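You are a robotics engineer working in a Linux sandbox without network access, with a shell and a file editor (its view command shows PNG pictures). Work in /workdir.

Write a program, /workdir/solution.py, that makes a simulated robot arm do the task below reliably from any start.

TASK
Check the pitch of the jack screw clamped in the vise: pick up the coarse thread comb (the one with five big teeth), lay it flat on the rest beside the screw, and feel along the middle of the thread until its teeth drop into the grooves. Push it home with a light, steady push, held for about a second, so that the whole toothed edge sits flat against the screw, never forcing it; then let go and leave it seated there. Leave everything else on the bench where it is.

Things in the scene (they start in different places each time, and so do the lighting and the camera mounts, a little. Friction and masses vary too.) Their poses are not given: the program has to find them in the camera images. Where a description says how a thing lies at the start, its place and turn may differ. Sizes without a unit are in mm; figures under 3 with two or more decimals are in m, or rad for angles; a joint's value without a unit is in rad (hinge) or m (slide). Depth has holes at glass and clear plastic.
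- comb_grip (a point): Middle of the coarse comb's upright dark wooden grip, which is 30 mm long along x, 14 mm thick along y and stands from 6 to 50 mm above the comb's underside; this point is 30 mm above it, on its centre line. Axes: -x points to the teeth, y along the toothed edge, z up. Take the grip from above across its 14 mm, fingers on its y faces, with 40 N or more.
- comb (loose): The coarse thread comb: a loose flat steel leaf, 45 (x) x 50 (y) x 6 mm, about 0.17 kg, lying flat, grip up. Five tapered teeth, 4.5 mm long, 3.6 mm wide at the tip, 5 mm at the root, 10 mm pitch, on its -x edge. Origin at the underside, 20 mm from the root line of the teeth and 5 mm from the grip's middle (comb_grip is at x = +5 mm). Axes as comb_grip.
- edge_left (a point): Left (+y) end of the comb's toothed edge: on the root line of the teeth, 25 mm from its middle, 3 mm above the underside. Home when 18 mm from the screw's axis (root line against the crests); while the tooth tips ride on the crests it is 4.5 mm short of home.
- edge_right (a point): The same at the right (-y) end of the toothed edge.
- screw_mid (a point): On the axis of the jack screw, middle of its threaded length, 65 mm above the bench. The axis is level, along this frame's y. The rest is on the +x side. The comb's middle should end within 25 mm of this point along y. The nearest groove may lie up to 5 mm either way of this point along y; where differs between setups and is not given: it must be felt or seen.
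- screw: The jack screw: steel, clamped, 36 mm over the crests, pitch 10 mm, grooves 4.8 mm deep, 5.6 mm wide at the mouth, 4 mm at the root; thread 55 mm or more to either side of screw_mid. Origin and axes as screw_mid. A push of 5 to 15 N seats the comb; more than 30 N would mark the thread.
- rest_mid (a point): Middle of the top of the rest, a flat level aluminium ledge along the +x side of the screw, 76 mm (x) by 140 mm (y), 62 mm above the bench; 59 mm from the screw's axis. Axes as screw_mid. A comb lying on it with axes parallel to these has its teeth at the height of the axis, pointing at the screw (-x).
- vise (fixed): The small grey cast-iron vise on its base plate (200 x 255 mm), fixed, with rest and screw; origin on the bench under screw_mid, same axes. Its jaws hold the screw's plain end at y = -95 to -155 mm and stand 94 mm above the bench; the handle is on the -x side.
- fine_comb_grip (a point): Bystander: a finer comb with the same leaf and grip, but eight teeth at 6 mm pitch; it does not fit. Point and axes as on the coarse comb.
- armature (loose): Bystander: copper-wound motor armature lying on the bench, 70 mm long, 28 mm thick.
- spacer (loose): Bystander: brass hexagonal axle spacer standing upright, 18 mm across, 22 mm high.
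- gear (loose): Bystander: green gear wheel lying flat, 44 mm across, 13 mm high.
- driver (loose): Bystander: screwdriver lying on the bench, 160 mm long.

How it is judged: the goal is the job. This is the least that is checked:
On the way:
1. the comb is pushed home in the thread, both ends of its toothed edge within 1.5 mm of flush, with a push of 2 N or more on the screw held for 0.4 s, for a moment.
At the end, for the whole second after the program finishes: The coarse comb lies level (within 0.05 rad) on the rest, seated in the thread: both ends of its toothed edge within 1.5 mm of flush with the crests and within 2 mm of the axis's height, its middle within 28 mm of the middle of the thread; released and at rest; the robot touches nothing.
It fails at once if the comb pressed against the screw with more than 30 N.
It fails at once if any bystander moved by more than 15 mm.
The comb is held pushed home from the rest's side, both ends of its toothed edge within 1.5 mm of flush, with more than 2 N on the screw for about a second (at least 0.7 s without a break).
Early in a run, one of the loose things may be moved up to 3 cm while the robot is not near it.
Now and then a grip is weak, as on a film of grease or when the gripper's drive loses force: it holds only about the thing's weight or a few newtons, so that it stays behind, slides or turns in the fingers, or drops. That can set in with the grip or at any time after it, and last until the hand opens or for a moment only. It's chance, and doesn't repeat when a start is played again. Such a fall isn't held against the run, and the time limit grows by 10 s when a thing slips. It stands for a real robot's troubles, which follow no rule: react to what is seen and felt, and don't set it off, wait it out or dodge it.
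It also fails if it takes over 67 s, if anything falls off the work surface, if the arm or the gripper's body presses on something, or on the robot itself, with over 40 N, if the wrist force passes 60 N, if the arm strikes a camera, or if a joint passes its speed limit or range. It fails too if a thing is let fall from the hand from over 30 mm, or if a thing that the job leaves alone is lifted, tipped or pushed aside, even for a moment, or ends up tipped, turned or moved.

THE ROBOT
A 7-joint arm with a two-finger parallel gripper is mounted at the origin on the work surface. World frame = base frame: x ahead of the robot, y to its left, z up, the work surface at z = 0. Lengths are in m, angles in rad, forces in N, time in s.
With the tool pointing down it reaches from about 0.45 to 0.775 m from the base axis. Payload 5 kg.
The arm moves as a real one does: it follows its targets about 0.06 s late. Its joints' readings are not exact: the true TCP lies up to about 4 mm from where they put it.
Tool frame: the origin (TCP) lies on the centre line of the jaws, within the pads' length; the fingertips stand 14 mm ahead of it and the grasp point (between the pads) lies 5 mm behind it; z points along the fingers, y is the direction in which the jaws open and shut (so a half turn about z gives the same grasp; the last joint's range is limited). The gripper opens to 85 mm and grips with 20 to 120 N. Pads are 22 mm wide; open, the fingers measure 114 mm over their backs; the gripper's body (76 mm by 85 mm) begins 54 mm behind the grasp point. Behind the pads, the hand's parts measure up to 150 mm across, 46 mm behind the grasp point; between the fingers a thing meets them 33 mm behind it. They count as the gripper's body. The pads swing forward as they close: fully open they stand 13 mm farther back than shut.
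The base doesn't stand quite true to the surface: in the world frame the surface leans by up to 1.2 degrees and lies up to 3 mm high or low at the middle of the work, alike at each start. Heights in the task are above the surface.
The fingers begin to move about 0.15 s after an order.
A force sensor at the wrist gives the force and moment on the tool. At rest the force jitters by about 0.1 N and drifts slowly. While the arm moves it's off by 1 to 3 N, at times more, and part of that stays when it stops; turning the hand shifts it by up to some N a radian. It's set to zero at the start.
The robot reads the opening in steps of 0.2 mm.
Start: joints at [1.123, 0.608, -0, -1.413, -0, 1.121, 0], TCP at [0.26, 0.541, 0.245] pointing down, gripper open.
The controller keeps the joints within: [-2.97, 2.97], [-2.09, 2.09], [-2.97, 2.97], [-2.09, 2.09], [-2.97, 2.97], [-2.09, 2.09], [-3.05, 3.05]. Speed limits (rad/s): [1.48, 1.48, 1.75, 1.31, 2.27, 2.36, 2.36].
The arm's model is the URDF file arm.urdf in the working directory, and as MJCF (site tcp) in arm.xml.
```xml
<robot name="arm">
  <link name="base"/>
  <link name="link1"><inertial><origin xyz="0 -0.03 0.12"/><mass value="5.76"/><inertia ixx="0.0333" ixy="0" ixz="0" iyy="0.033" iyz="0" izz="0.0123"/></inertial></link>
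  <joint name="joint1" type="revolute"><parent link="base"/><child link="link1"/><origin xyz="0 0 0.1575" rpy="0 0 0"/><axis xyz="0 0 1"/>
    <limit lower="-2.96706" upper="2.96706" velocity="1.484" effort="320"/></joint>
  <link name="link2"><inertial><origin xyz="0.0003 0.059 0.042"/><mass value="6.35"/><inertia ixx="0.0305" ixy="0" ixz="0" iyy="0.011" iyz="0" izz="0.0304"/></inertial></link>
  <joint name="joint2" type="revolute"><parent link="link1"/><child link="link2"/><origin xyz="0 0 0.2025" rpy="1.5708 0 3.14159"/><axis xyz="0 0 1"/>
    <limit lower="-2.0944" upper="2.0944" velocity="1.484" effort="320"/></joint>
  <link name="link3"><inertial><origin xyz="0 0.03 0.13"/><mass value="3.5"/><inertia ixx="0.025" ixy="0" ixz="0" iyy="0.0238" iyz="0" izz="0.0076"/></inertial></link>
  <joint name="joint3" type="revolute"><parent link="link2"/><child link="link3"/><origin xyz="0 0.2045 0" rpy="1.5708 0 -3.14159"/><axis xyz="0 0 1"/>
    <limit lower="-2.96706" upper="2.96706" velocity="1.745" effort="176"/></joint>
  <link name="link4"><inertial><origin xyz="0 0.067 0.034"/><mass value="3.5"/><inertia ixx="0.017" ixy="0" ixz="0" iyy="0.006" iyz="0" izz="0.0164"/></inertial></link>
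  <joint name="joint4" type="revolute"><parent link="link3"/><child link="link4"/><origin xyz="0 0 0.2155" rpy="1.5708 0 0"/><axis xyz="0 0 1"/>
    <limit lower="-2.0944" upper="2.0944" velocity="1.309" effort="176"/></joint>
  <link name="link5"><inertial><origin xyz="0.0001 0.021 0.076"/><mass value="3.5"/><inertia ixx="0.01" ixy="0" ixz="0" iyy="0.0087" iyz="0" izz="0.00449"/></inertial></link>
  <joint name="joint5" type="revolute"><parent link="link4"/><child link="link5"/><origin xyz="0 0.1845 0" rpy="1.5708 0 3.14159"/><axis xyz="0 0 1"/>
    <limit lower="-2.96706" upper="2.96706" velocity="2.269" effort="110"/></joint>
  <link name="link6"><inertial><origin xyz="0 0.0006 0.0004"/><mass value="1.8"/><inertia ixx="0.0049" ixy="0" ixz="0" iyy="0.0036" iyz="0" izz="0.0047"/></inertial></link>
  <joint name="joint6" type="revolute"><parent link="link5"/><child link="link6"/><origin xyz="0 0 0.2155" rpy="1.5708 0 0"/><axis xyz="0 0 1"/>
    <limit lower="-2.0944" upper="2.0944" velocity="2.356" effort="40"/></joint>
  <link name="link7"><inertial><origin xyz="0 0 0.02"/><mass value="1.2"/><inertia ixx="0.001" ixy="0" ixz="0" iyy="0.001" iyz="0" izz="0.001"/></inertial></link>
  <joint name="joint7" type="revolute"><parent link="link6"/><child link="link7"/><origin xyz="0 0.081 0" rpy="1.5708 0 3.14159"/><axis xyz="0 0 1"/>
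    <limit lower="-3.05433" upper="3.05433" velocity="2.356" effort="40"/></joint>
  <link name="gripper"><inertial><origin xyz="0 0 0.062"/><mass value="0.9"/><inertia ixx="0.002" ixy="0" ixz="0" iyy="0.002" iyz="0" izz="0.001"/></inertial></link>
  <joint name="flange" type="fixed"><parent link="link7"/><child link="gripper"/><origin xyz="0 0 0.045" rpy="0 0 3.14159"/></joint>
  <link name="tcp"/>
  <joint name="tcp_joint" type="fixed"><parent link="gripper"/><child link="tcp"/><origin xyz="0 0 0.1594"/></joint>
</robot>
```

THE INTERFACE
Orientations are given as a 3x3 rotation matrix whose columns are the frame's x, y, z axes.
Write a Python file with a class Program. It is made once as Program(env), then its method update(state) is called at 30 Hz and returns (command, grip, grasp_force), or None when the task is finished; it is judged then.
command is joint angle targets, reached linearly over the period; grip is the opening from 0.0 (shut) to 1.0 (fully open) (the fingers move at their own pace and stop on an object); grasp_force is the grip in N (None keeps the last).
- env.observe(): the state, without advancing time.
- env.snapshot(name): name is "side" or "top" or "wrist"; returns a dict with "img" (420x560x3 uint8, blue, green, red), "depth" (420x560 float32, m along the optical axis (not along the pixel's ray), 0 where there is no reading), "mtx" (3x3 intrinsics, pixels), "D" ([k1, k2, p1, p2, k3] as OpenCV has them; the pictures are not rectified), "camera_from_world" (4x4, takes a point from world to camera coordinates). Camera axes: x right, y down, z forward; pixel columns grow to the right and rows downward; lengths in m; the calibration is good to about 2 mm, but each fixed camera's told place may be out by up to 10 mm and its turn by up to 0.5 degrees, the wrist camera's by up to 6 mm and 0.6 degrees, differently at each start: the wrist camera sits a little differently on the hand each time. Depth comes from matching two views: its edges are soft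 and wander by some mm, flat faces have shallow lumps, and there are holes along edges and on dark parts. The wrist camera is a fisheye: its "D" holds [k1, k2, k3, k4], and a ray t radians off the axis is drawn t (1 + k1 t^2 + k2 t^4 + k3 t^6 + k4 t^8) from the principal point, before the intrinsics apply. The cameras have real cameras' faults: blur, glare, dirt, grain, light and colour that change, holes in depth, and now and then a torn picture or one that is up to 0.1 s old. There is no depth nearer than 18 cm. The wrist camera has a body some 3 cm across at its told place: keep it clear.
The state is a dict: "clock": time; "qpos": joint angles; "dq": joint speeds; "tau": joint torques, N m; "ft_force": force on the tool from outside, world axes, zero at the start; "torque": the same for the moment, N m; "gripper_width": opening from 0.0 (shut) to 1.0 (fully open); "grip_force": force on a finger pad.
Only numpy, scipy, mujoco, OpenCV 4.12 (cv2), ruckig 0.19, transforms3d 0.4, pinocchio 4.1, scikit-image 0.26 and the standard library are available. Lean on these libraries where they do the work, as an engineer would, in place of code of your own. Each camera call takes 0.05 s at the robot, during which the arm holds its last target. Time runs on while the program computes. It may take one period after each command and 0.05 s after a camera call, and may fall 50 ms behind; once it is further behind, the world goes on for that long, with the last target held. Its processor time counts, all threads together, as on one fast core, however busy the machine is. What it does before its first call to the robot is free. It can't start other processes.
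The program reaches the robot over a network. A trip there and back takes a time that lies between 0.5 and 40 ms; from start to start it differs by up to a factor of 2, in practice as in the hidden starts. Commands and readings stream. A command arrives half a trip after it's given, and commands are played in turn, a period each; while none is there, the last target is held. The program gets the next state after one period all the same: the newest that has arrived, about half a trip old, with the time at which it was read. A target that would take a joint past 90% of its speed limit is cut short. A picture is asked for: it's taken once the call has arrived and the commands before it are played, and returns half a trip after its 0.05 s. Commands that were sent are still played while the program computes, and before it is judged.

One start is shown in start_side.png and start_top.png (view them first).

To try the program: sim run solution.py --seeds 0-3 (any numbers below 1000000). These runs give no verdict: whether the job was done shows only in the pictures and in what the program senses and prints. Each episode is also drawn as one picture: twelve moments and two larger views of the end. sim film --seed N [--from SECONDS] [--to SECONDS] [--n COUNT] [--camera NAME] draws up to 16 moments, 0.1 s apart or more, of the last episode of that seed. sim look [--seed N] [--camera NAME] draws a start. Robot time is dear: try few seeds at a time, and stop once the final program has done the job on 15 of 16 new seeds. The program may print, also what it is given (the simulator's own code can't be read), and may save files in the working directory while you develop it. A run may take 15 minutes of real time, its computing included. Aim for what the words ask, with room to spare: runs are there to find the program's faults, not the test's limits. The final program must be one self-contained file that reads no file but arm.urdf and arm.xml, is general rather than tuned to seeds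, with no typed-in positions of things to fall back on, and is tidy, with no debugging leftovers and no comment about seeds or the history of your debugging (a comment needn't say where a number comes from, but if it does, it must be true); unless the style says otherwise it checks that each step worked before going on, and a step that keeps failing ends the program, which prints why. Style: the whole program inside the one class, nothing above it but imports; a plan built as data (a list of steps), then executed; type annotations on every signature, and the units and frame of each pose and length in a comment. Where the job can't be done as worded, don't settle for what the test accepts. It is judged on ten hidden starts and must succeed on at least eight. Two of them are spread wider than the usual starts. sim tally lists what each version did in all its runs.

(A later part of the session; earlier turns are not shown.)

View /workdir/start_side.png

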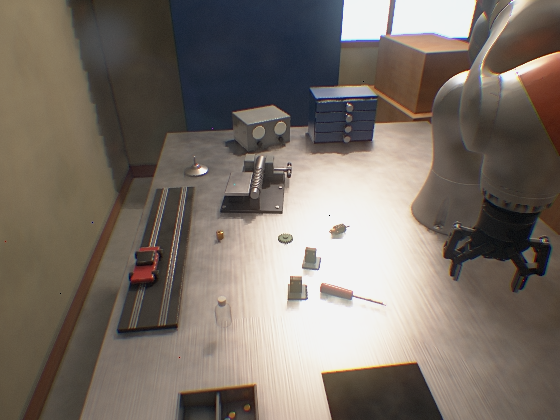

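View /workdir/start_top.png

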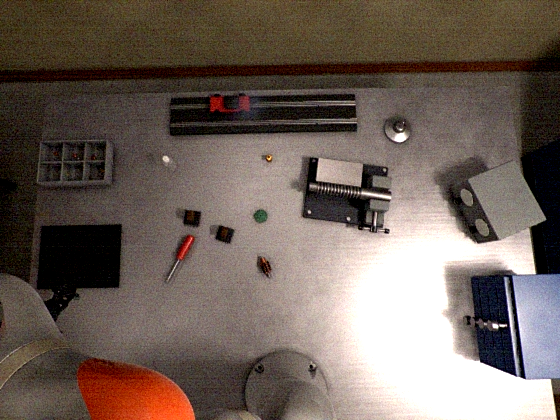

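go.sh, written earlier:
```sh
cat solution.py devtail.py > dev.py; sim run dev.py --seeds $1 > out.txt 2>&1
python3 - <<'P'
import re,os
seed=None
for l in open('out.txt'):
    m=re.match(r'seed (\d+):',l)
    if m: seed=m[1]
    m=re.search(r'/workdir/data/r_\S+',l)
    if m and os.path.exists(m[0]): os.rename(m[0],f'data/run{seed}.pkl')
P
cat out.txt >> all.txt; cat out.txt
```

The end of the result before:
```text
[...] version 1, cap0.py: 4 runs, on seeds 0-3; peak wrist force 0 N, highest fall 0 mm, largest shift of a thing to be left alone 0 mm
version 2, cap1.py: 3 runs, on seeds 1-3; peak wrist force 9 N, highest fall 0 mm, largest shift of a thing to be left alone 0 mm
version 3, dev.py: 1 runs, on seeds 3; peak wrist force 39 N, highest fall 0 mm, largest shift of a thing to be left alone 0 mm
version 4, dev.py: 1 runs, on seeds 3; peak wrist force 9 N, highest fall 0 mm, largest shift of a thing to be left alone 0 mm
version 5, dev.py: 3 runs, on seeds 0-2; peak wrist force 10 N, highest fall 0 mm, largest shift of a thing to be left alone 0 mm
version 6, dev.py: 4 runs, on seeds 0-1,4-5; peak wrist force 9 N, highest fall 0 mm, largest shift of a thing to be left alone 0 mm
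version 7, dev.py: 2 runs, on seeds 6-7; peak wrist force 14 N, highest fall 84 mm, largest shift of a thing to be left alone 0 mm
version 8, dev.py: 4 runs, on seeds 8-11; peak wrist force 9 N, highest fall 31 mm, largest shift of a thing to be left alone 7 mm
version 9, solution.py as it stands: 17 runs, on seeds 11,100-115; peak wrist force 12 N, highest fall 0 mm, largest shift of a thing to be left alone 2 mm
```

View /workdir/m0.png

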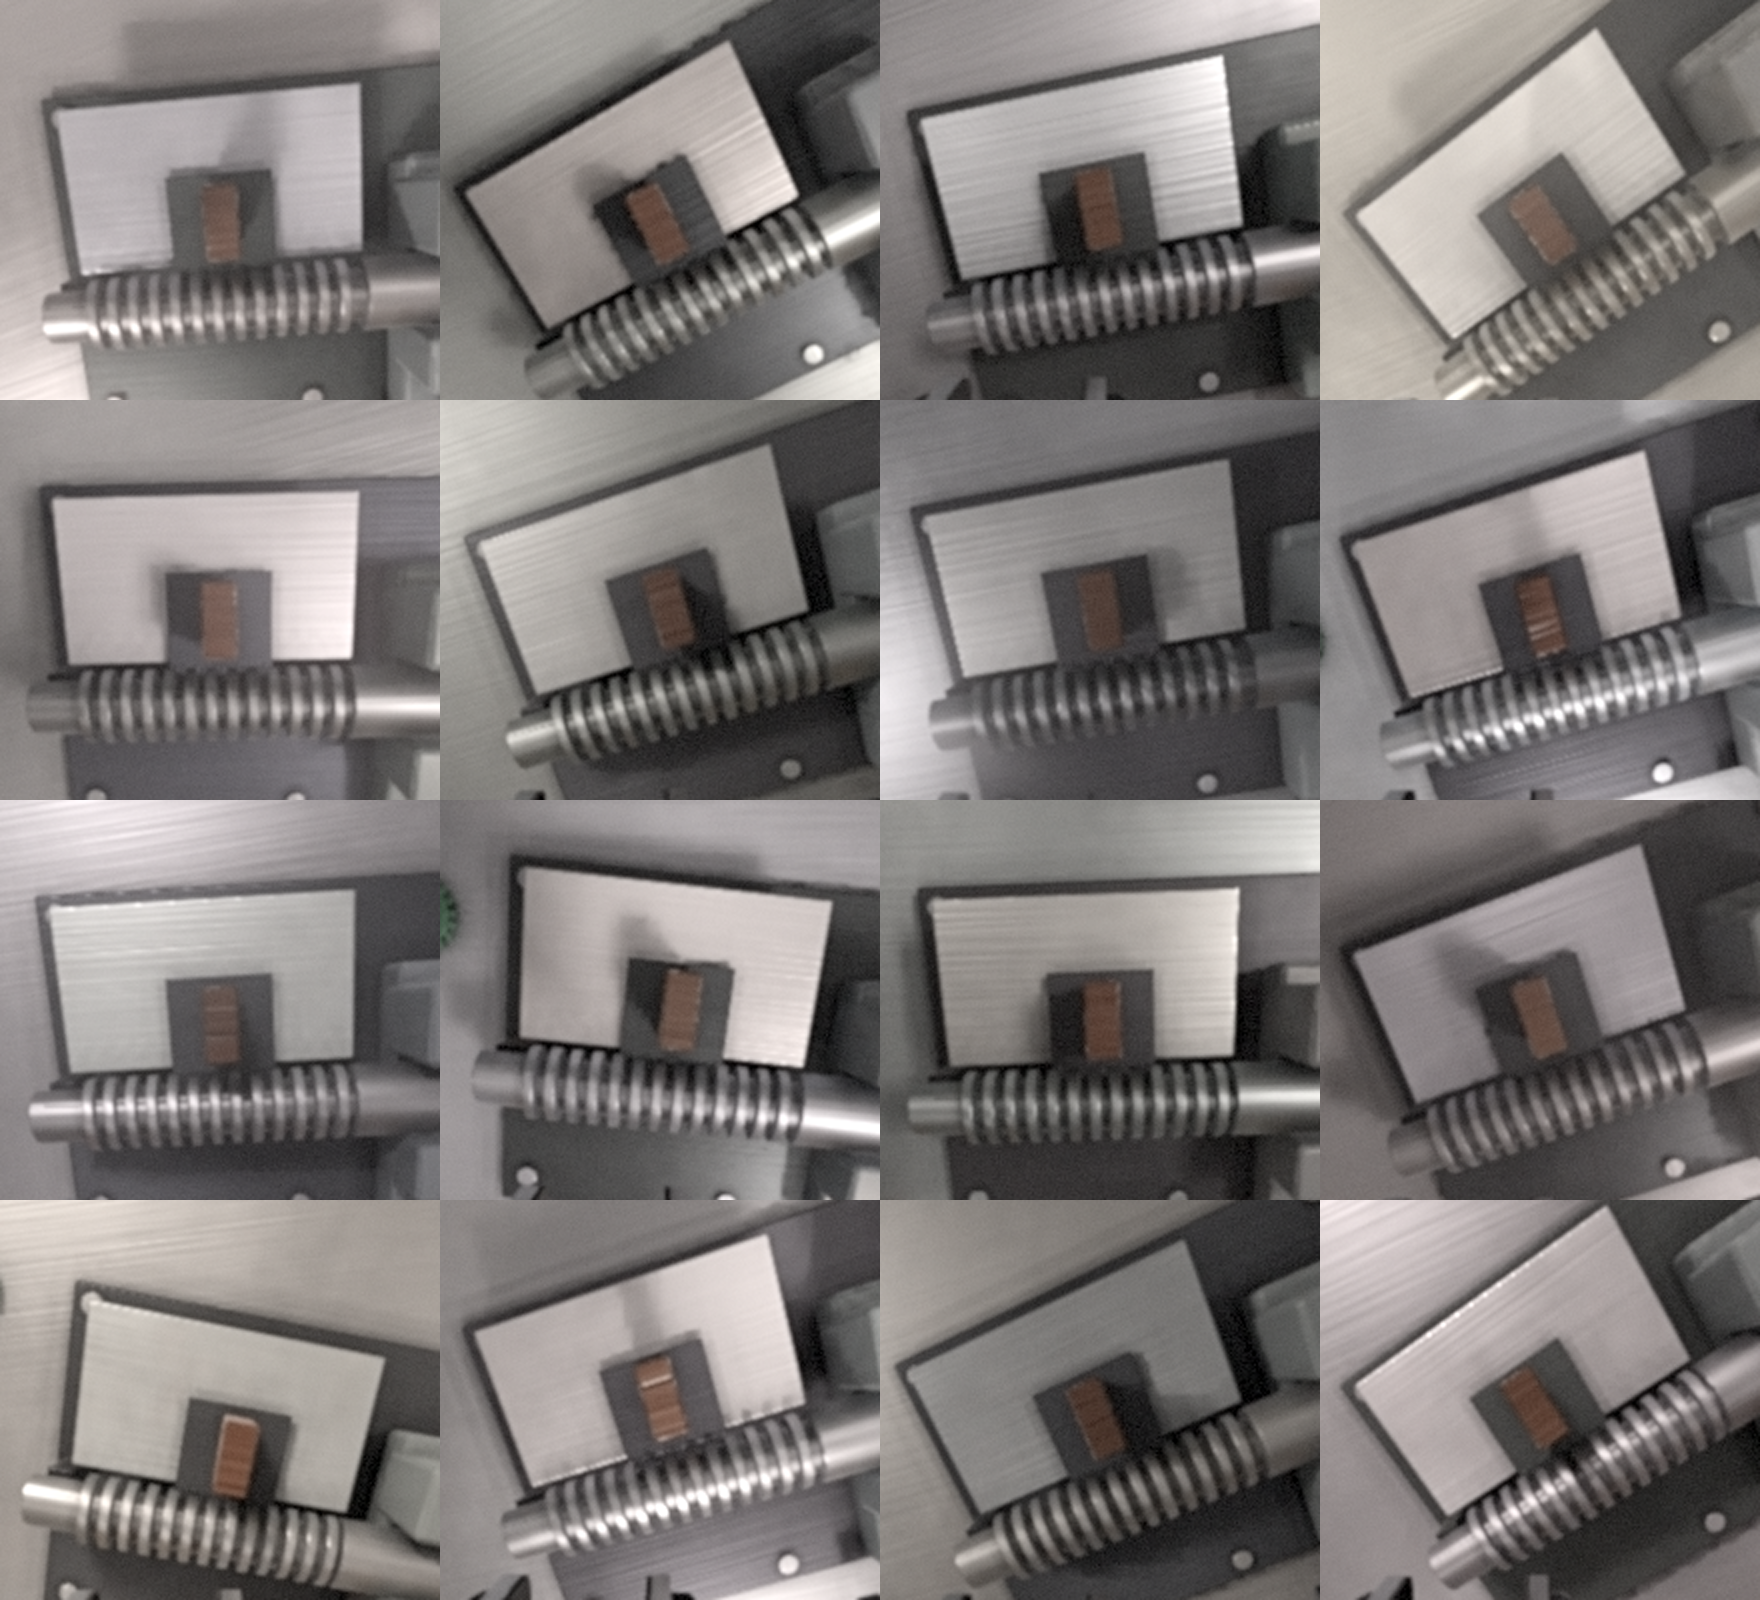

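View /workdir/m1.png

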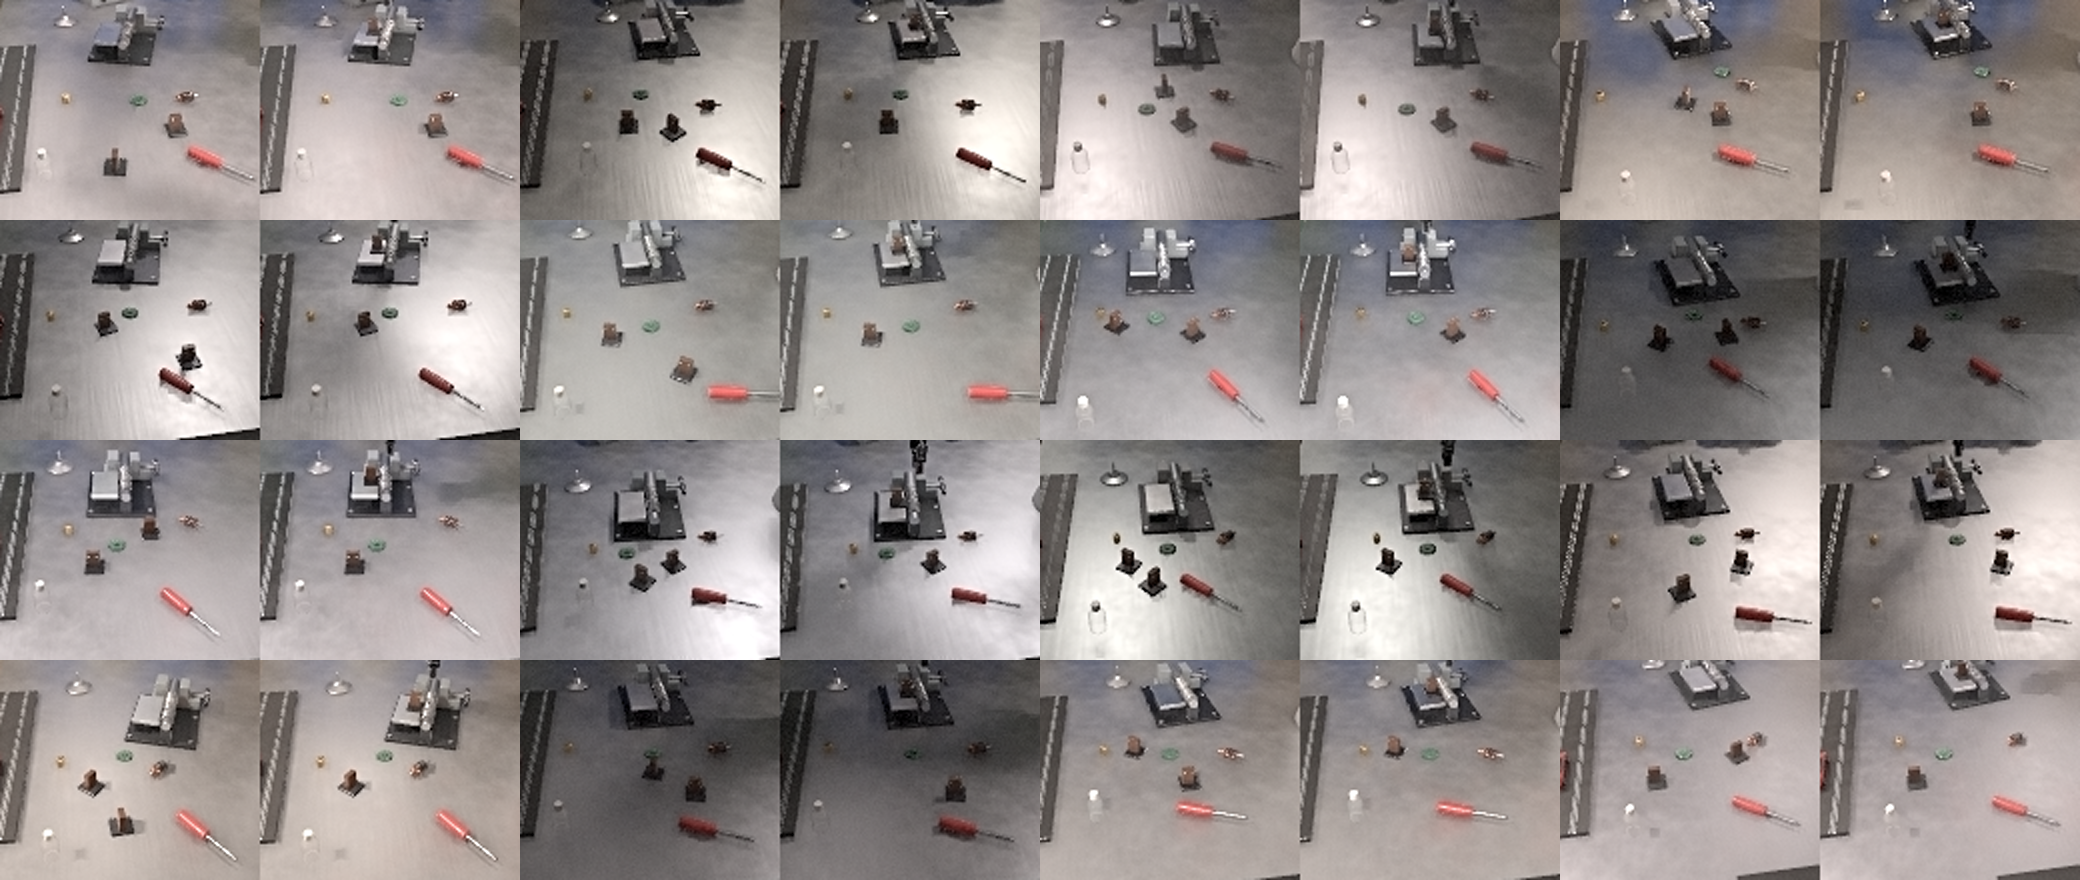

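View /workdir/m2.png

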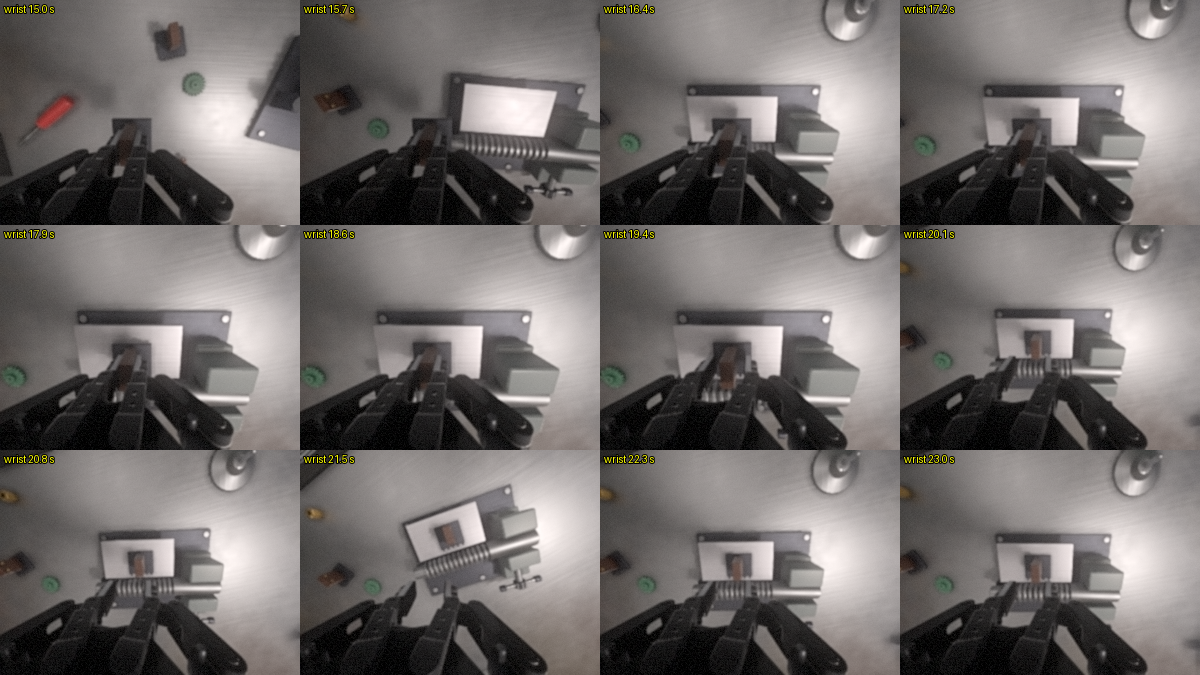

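```bash
cd /workdir; for s in 11 $(seq 100 115); do sim film --seed $s --from 9 --to 15 --n 7 --camera wrist; done > fl.txt; python3 - <<'E'
import cv2,numpy as np,re
F=[cv2.imread(f) for f in re.findall(r'/\S+png',open('fl.txt').read())]; print(F[0].shape)
E
sim film --seed 109 --from 0 --to 32 --n 2 --camera top
```

```text
(900, 1200, 3)
picture: /workdir/pics/part_20_109.png
```

```bash
cd /workdir; for s in 11 $(seq 100 115) 8 9 10; do sim film --seed $s --from 0 --to 27.9 --n 2 --camera top; done > fl2.txt; python3 - <<'E'
import cv2,numpy as np,re
N=re.findall(r'/\S+png',open('fl2.txt').read()); ims=[]
for n in N:
    f=cv2.imread(n); w=f.shape[1]//2
    def g(x):
        x=np.log(cv2.GaussianBlur(x.astype(np.float32),(0,0),.8).mean(2)+10); x=x-cv2.GaussianBlur(x,(0,0),6); x=x[int(w*.22):int(w*.52),int(w*.2):int(w*.56)]
        return cv2.resize(np.clip(150+x*250,0,255).astype(np.uint8),(480,400),interpolation=cv2.INTER_CUBIC)
    a,b=g(f[:,:w]),g(f[:,w:]); im=np.dstack([a,b,a]).copy(); cv2.putText(im,n.split('_')[-1][:-4],(5,25),0,.8,(0,255,255),2); ims.append(im)
print(f.shape,len(ims))
cv2.imwrite('m.png',np.vstack([np.hstack(ims[i:i+4]) for i in range(0,20,4)]))
E
```

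View /workdir/m.png

```text
(450, 1200, 3) 20
```

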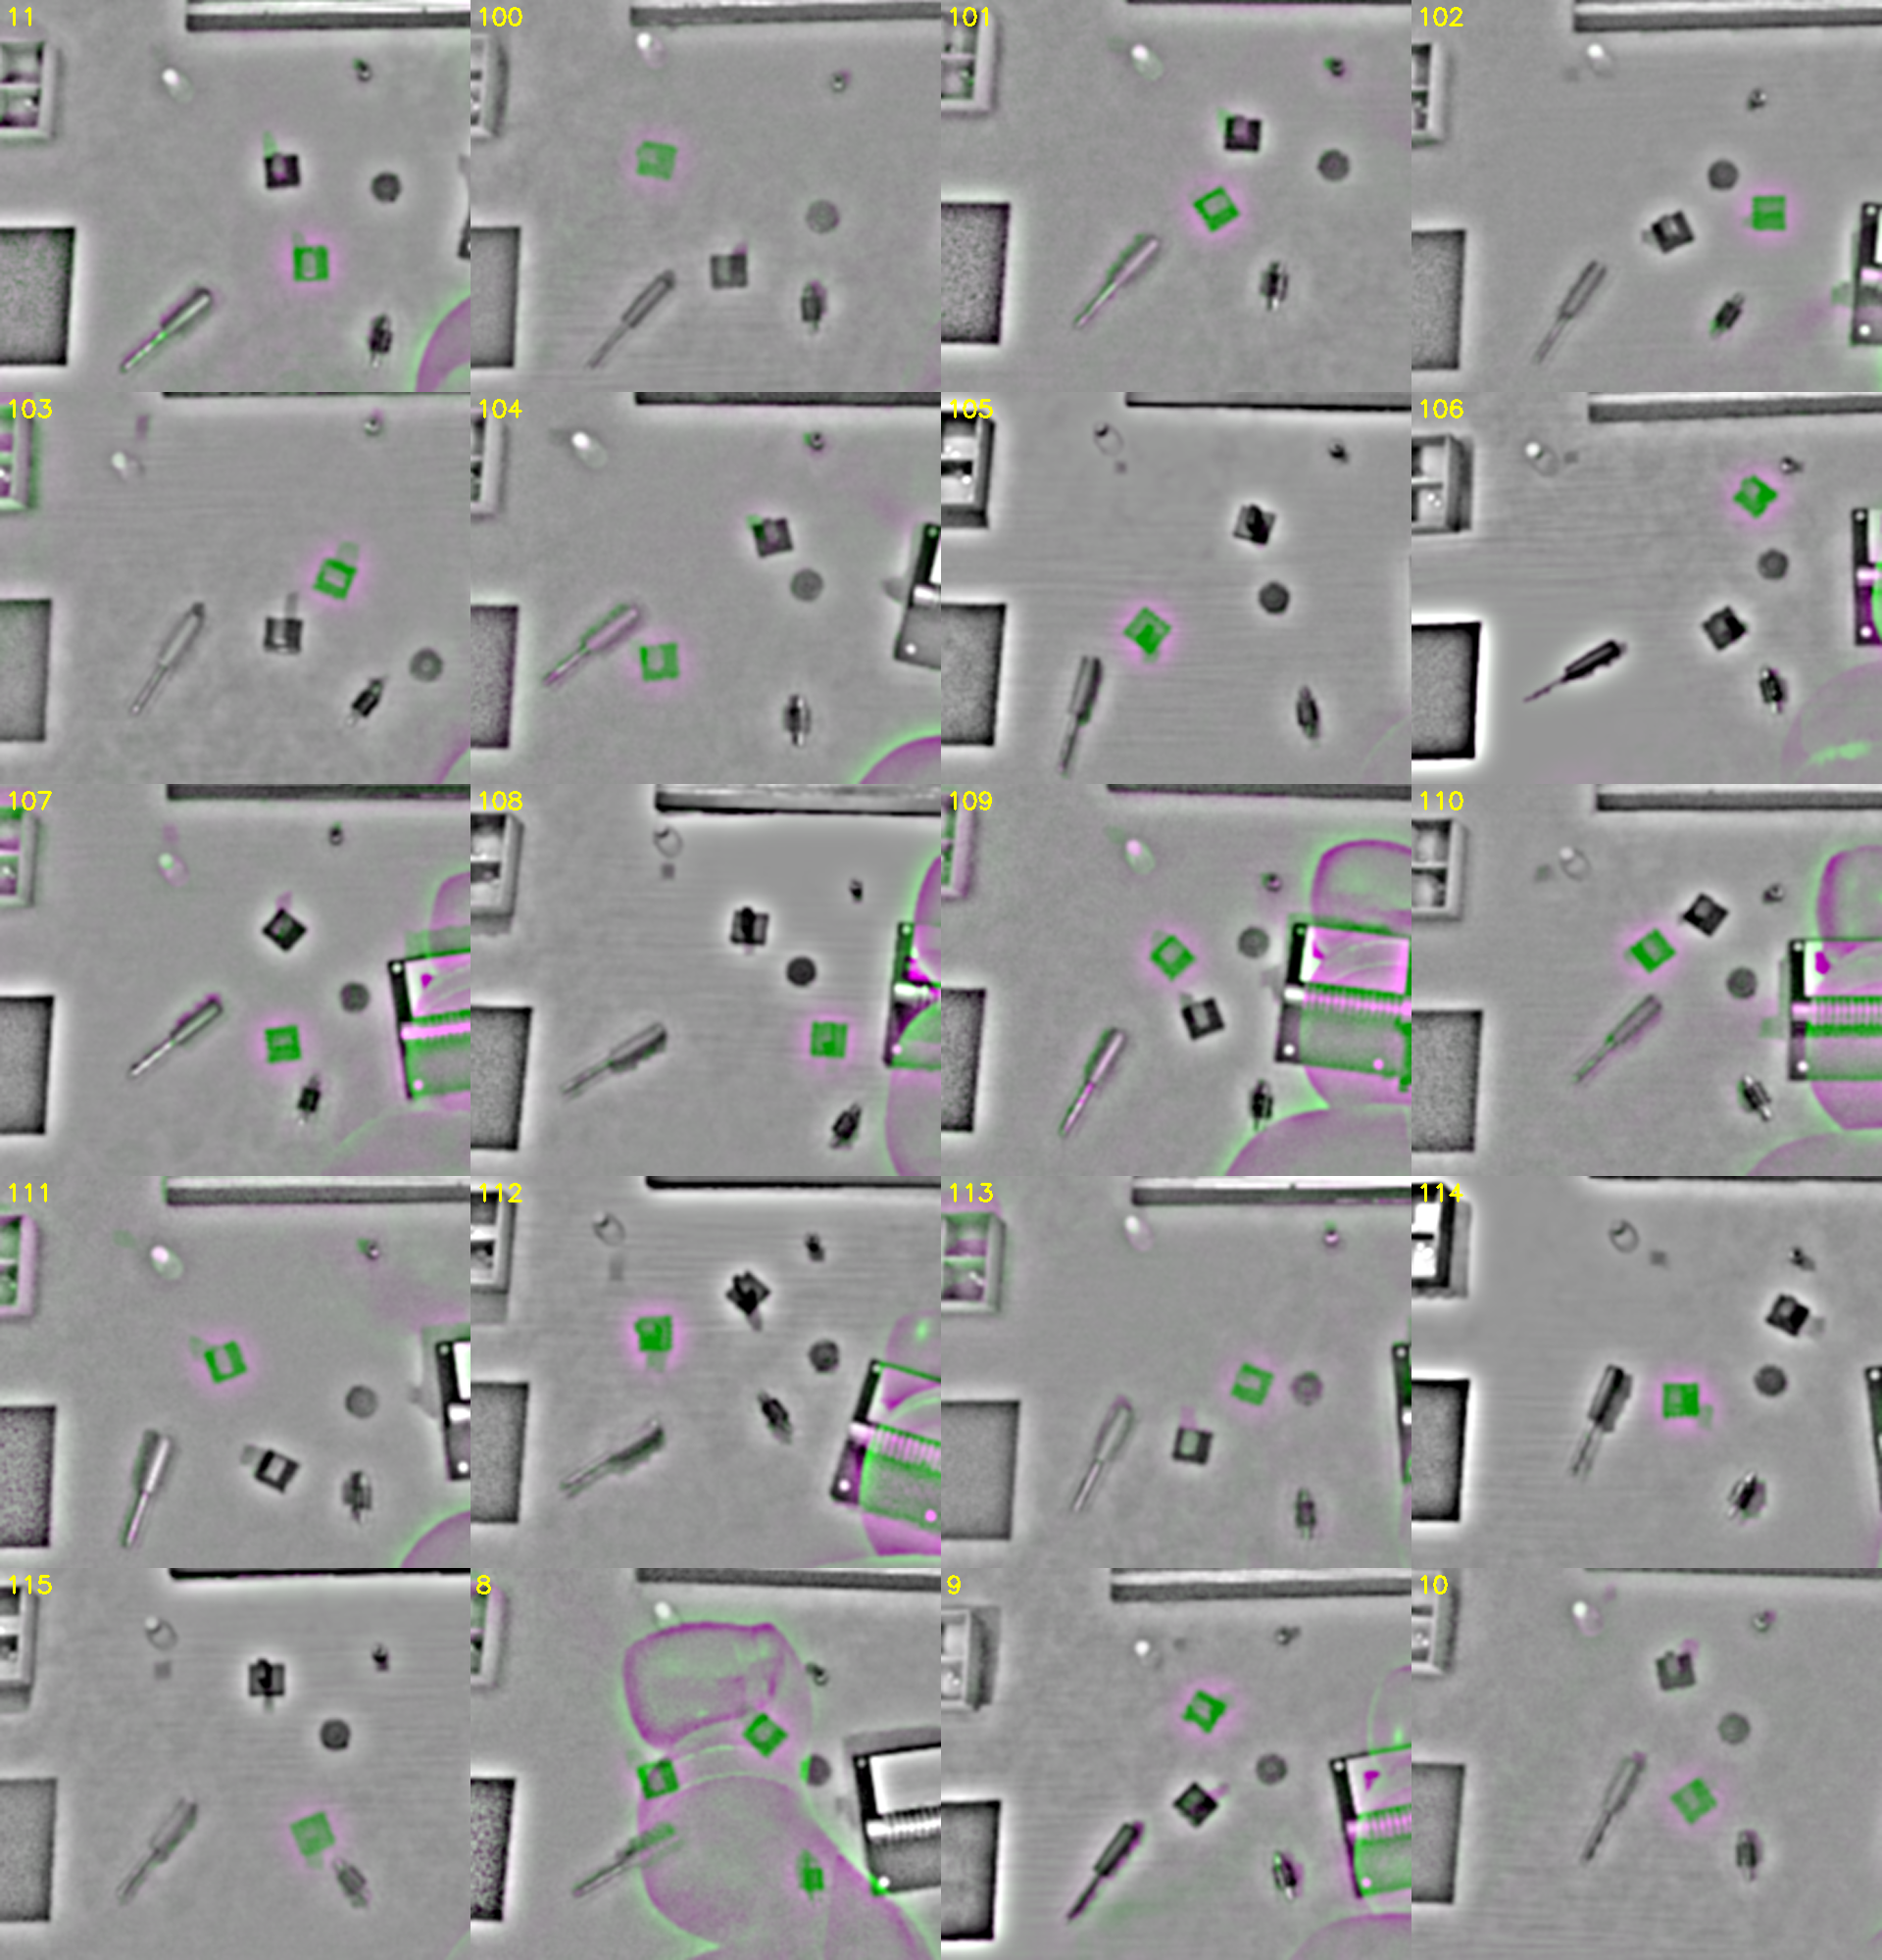

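```bash
cd /workdir; python3 - <<'E'
import cv2,numpy as np,re
N=re.findall(r'/\S+png',open('fl.txt').read())
g=lambda s: cv2.imread([n for n in N if n.endswith(f'_{s}.png')][0])
cv2.imwrite('m0.png',g(115)); cv2.imwrite('m1.png',np.vstack([g(106)[:600],g(104)[:600],g(113)[:600]]))
E
```

View /workdir/m0.png

View /workdir/m1.png

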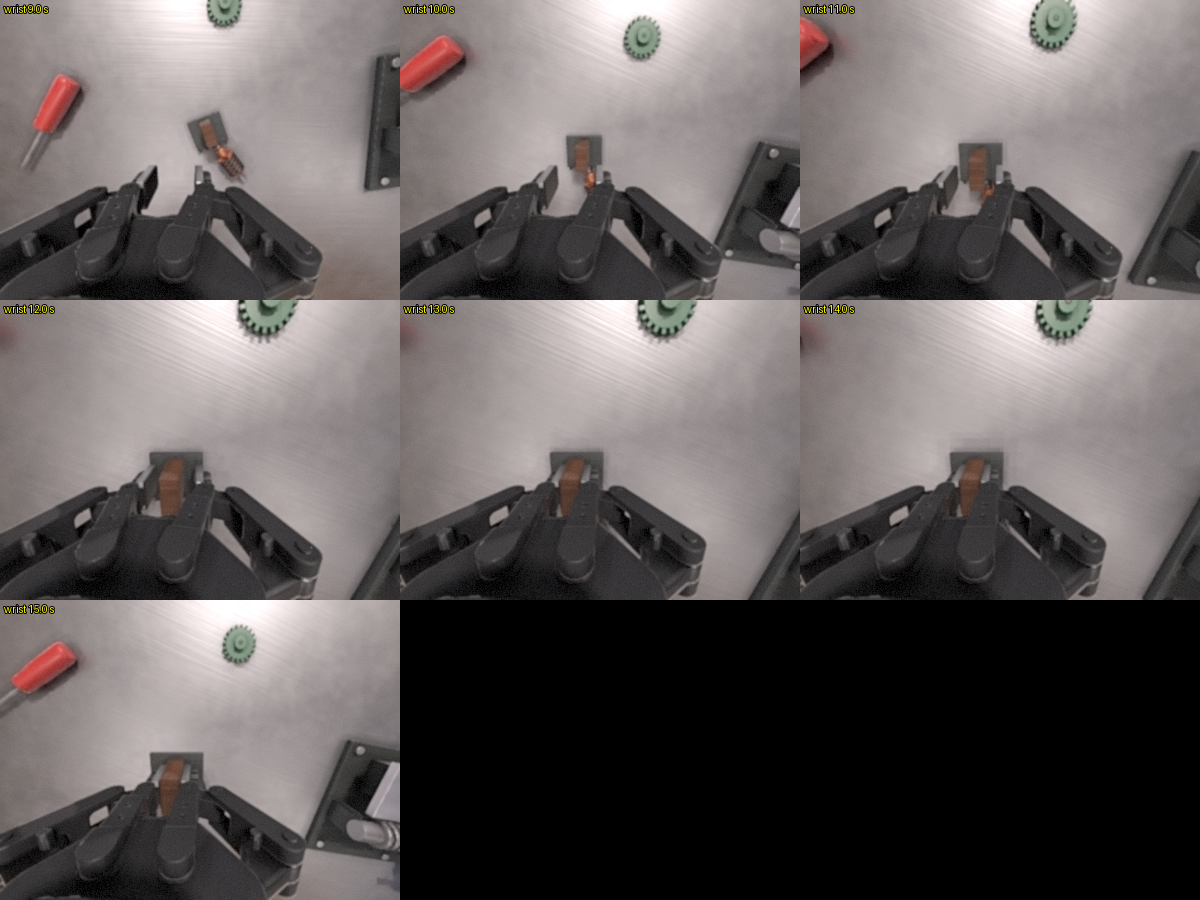

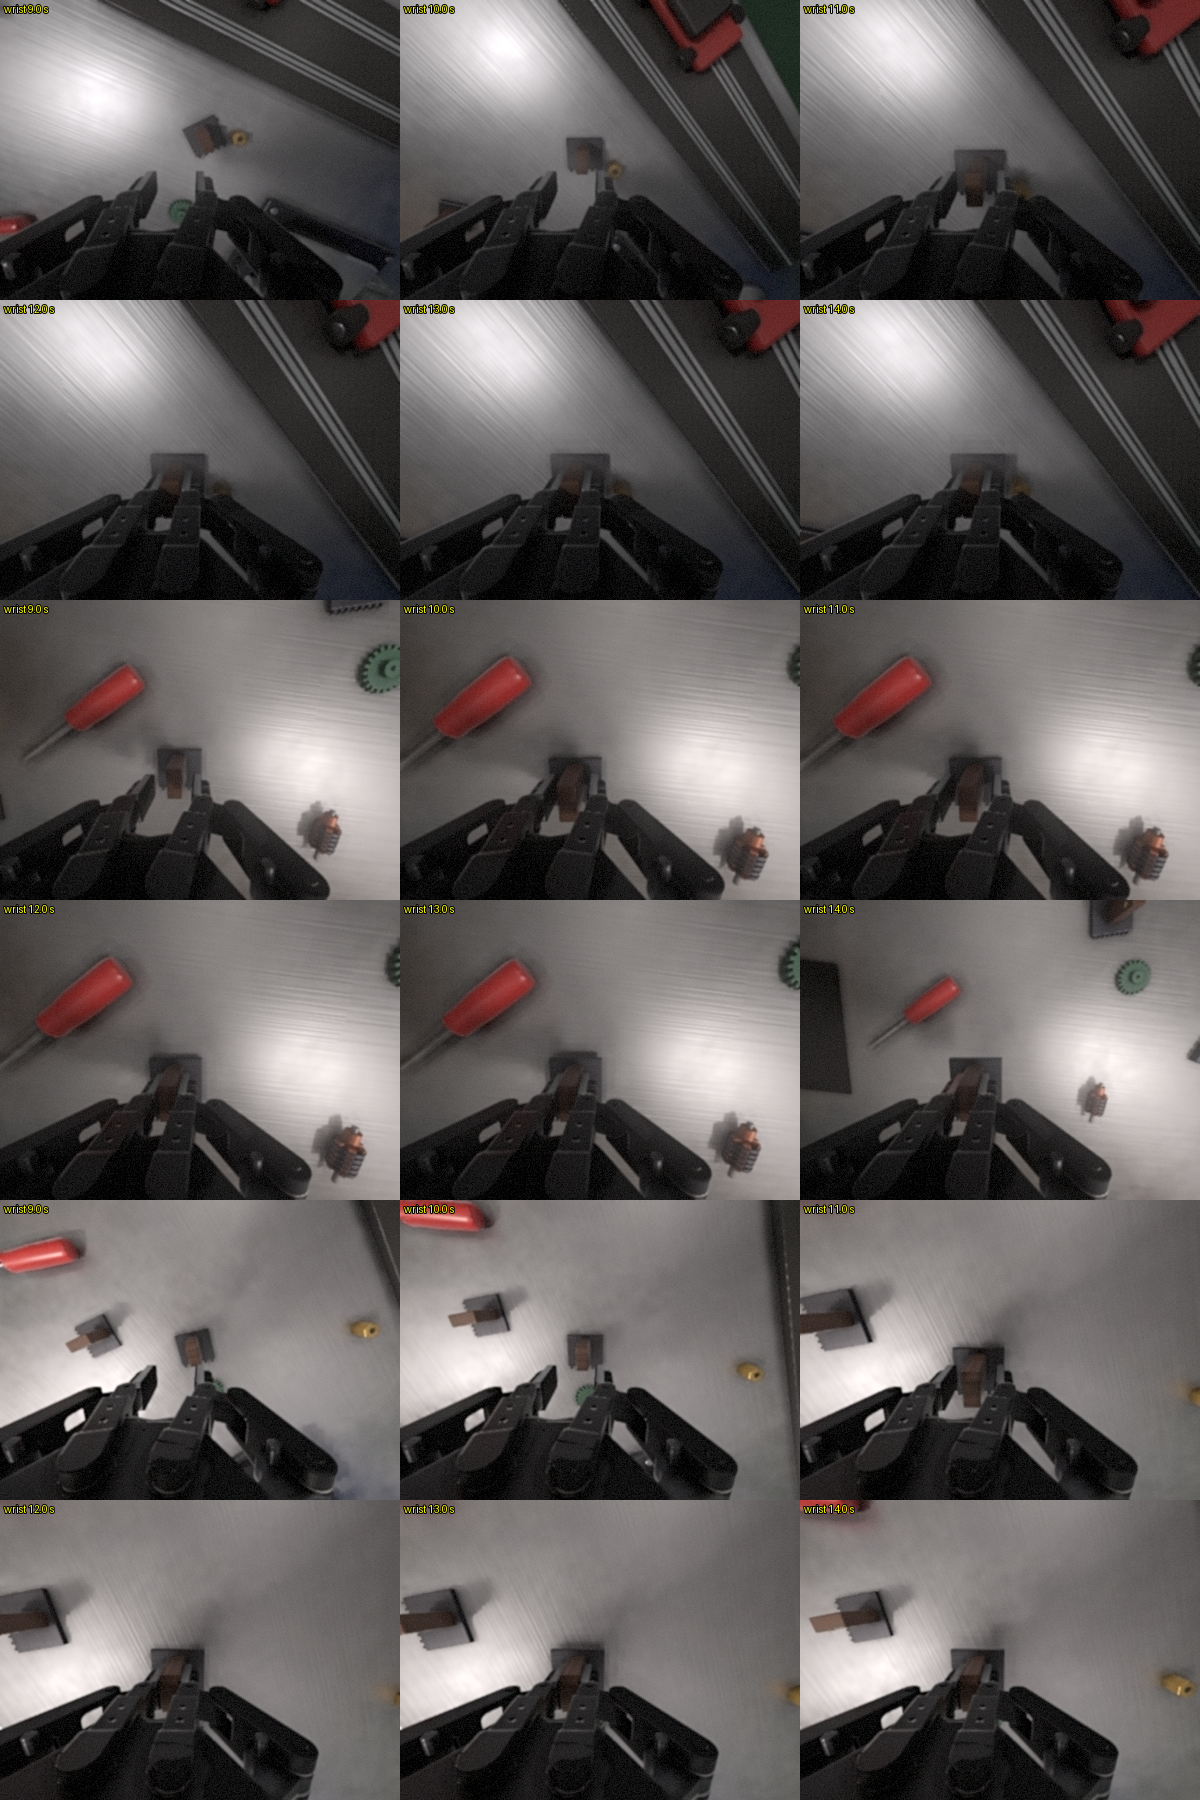

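```bash
cd /workdir; (sim film --seed 115 --from 8.8 --to 9.0 --n 1 --camera wrist; for t in 11.0 13.0 14.0 14.2 14.3 14.4 14.5 14.7 15.2 20; do sim film --seed 115 --from $t --to 30 --n 1 --camera side; done) > fl3.txt; python3 - <<'E'
import cv2,numpy as np,re
F=[cv2.imread(n) for n in re.findall(r'/\S+png',open('fl3.txt').read())]; print([f.shape for f in F][:2])
def c(f,x,y,r):
    h=f.shape[0]; w=h*4/3; return cv2.resize(f[int(h*y-r*h):int(h*y+r*h),int(w*x-r*h):int(w*x+r*h)],(450,450),interpolation=cv2.INTER_CUBIC)
ims=[c(F[0],.54,.48,.15)]+[c(f,.59,.53,.06) for f in F[1:]]; ims.append(ims[0]*0)
cv2.imwrite('m.png',np.vstack([np.hstack(ims[i:i+4]) for i in range(0,12,4)]))
E
```

View /workdir/m.png

```text
[(450, 1200, 3), (450, 1200, 3)]
```

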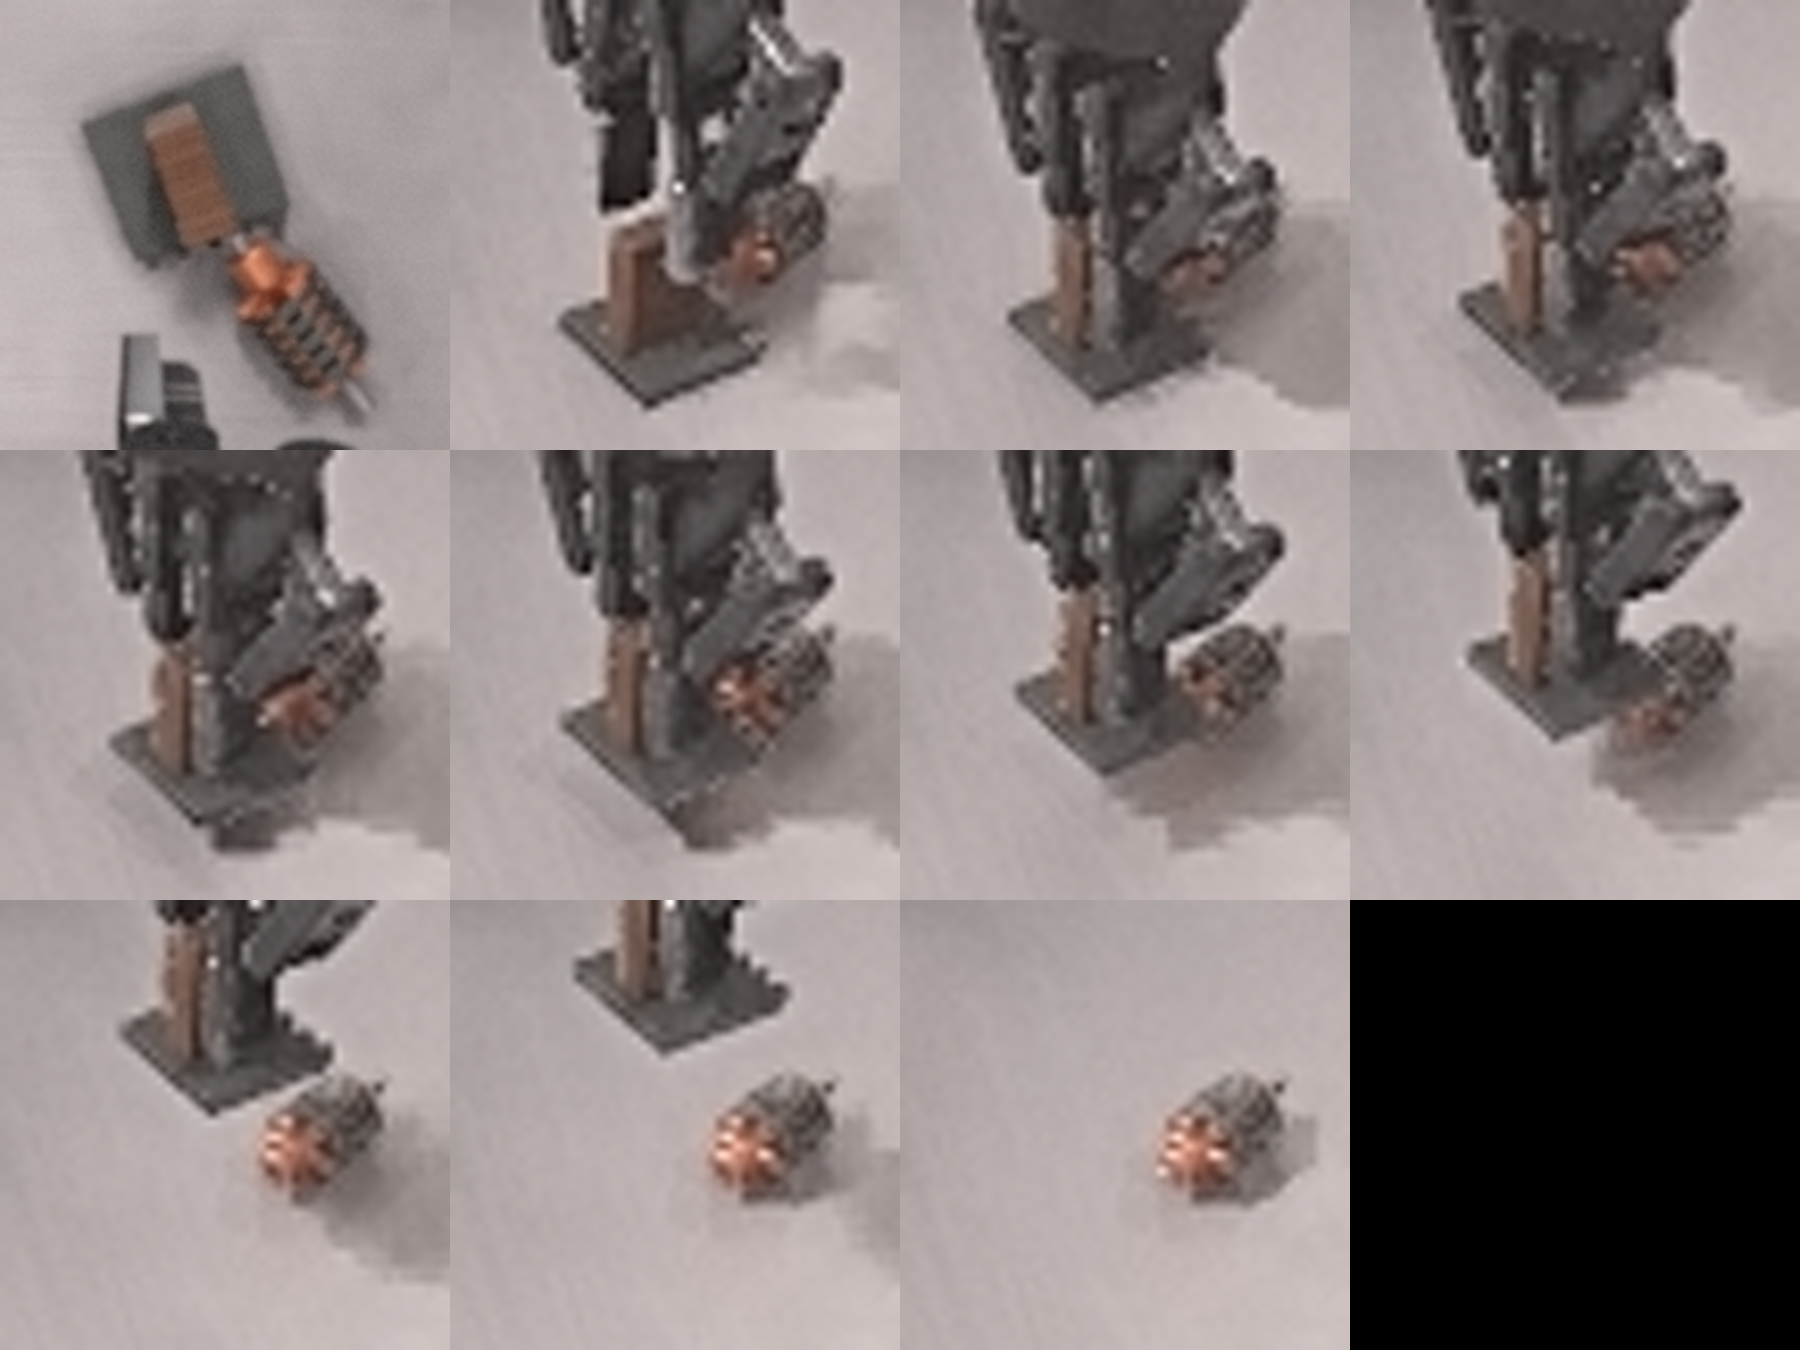

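```bash
cd /workdir; python3 - <<'E'
import ast
t=ast.parse(open('solution.py').read())
print([type(n).__name__ for n in t.body])
print('unannotated',[f.name for f in ast.walk(t) if isinstance(f,ast.FunctionDef) and (f.returns is None or any(a.annotation is None and a.arg!='self' for a in f.args.args))], 'lambdas',sum(isinstance(n,ast.Lambda) for n in ast.walk(t)))
E
grep -n -i 'dbg\|seed\|pickle\|open(' solution.py
rm -rf data __pycache__ an?.py base.py cap?.py dev.py devtail.py go.sh inj.txt off.py old.py t.py t2.py tr.py m.png m?.png fl*.txt out.txt all.txt; ls; sim tally | tail -1
```

```text
['Import', 'Import', 'ImportFrom', 'Import', 'Import', 'Import', 'Import', 'ImportFrom', 'ImportFrom', 'ImportFrom', 'ClassDef']
unannotated [] lambdas 0
arm.urdf
arm.xml
pics
solution.py
start_side.png
start_top.png
version 9, solution.py as it stands: 17 runs, on seeds 11,100-115; peak wrist force 12 N, highest fall 0 mm, largest shift of a thing to be left alone 2 mm
```

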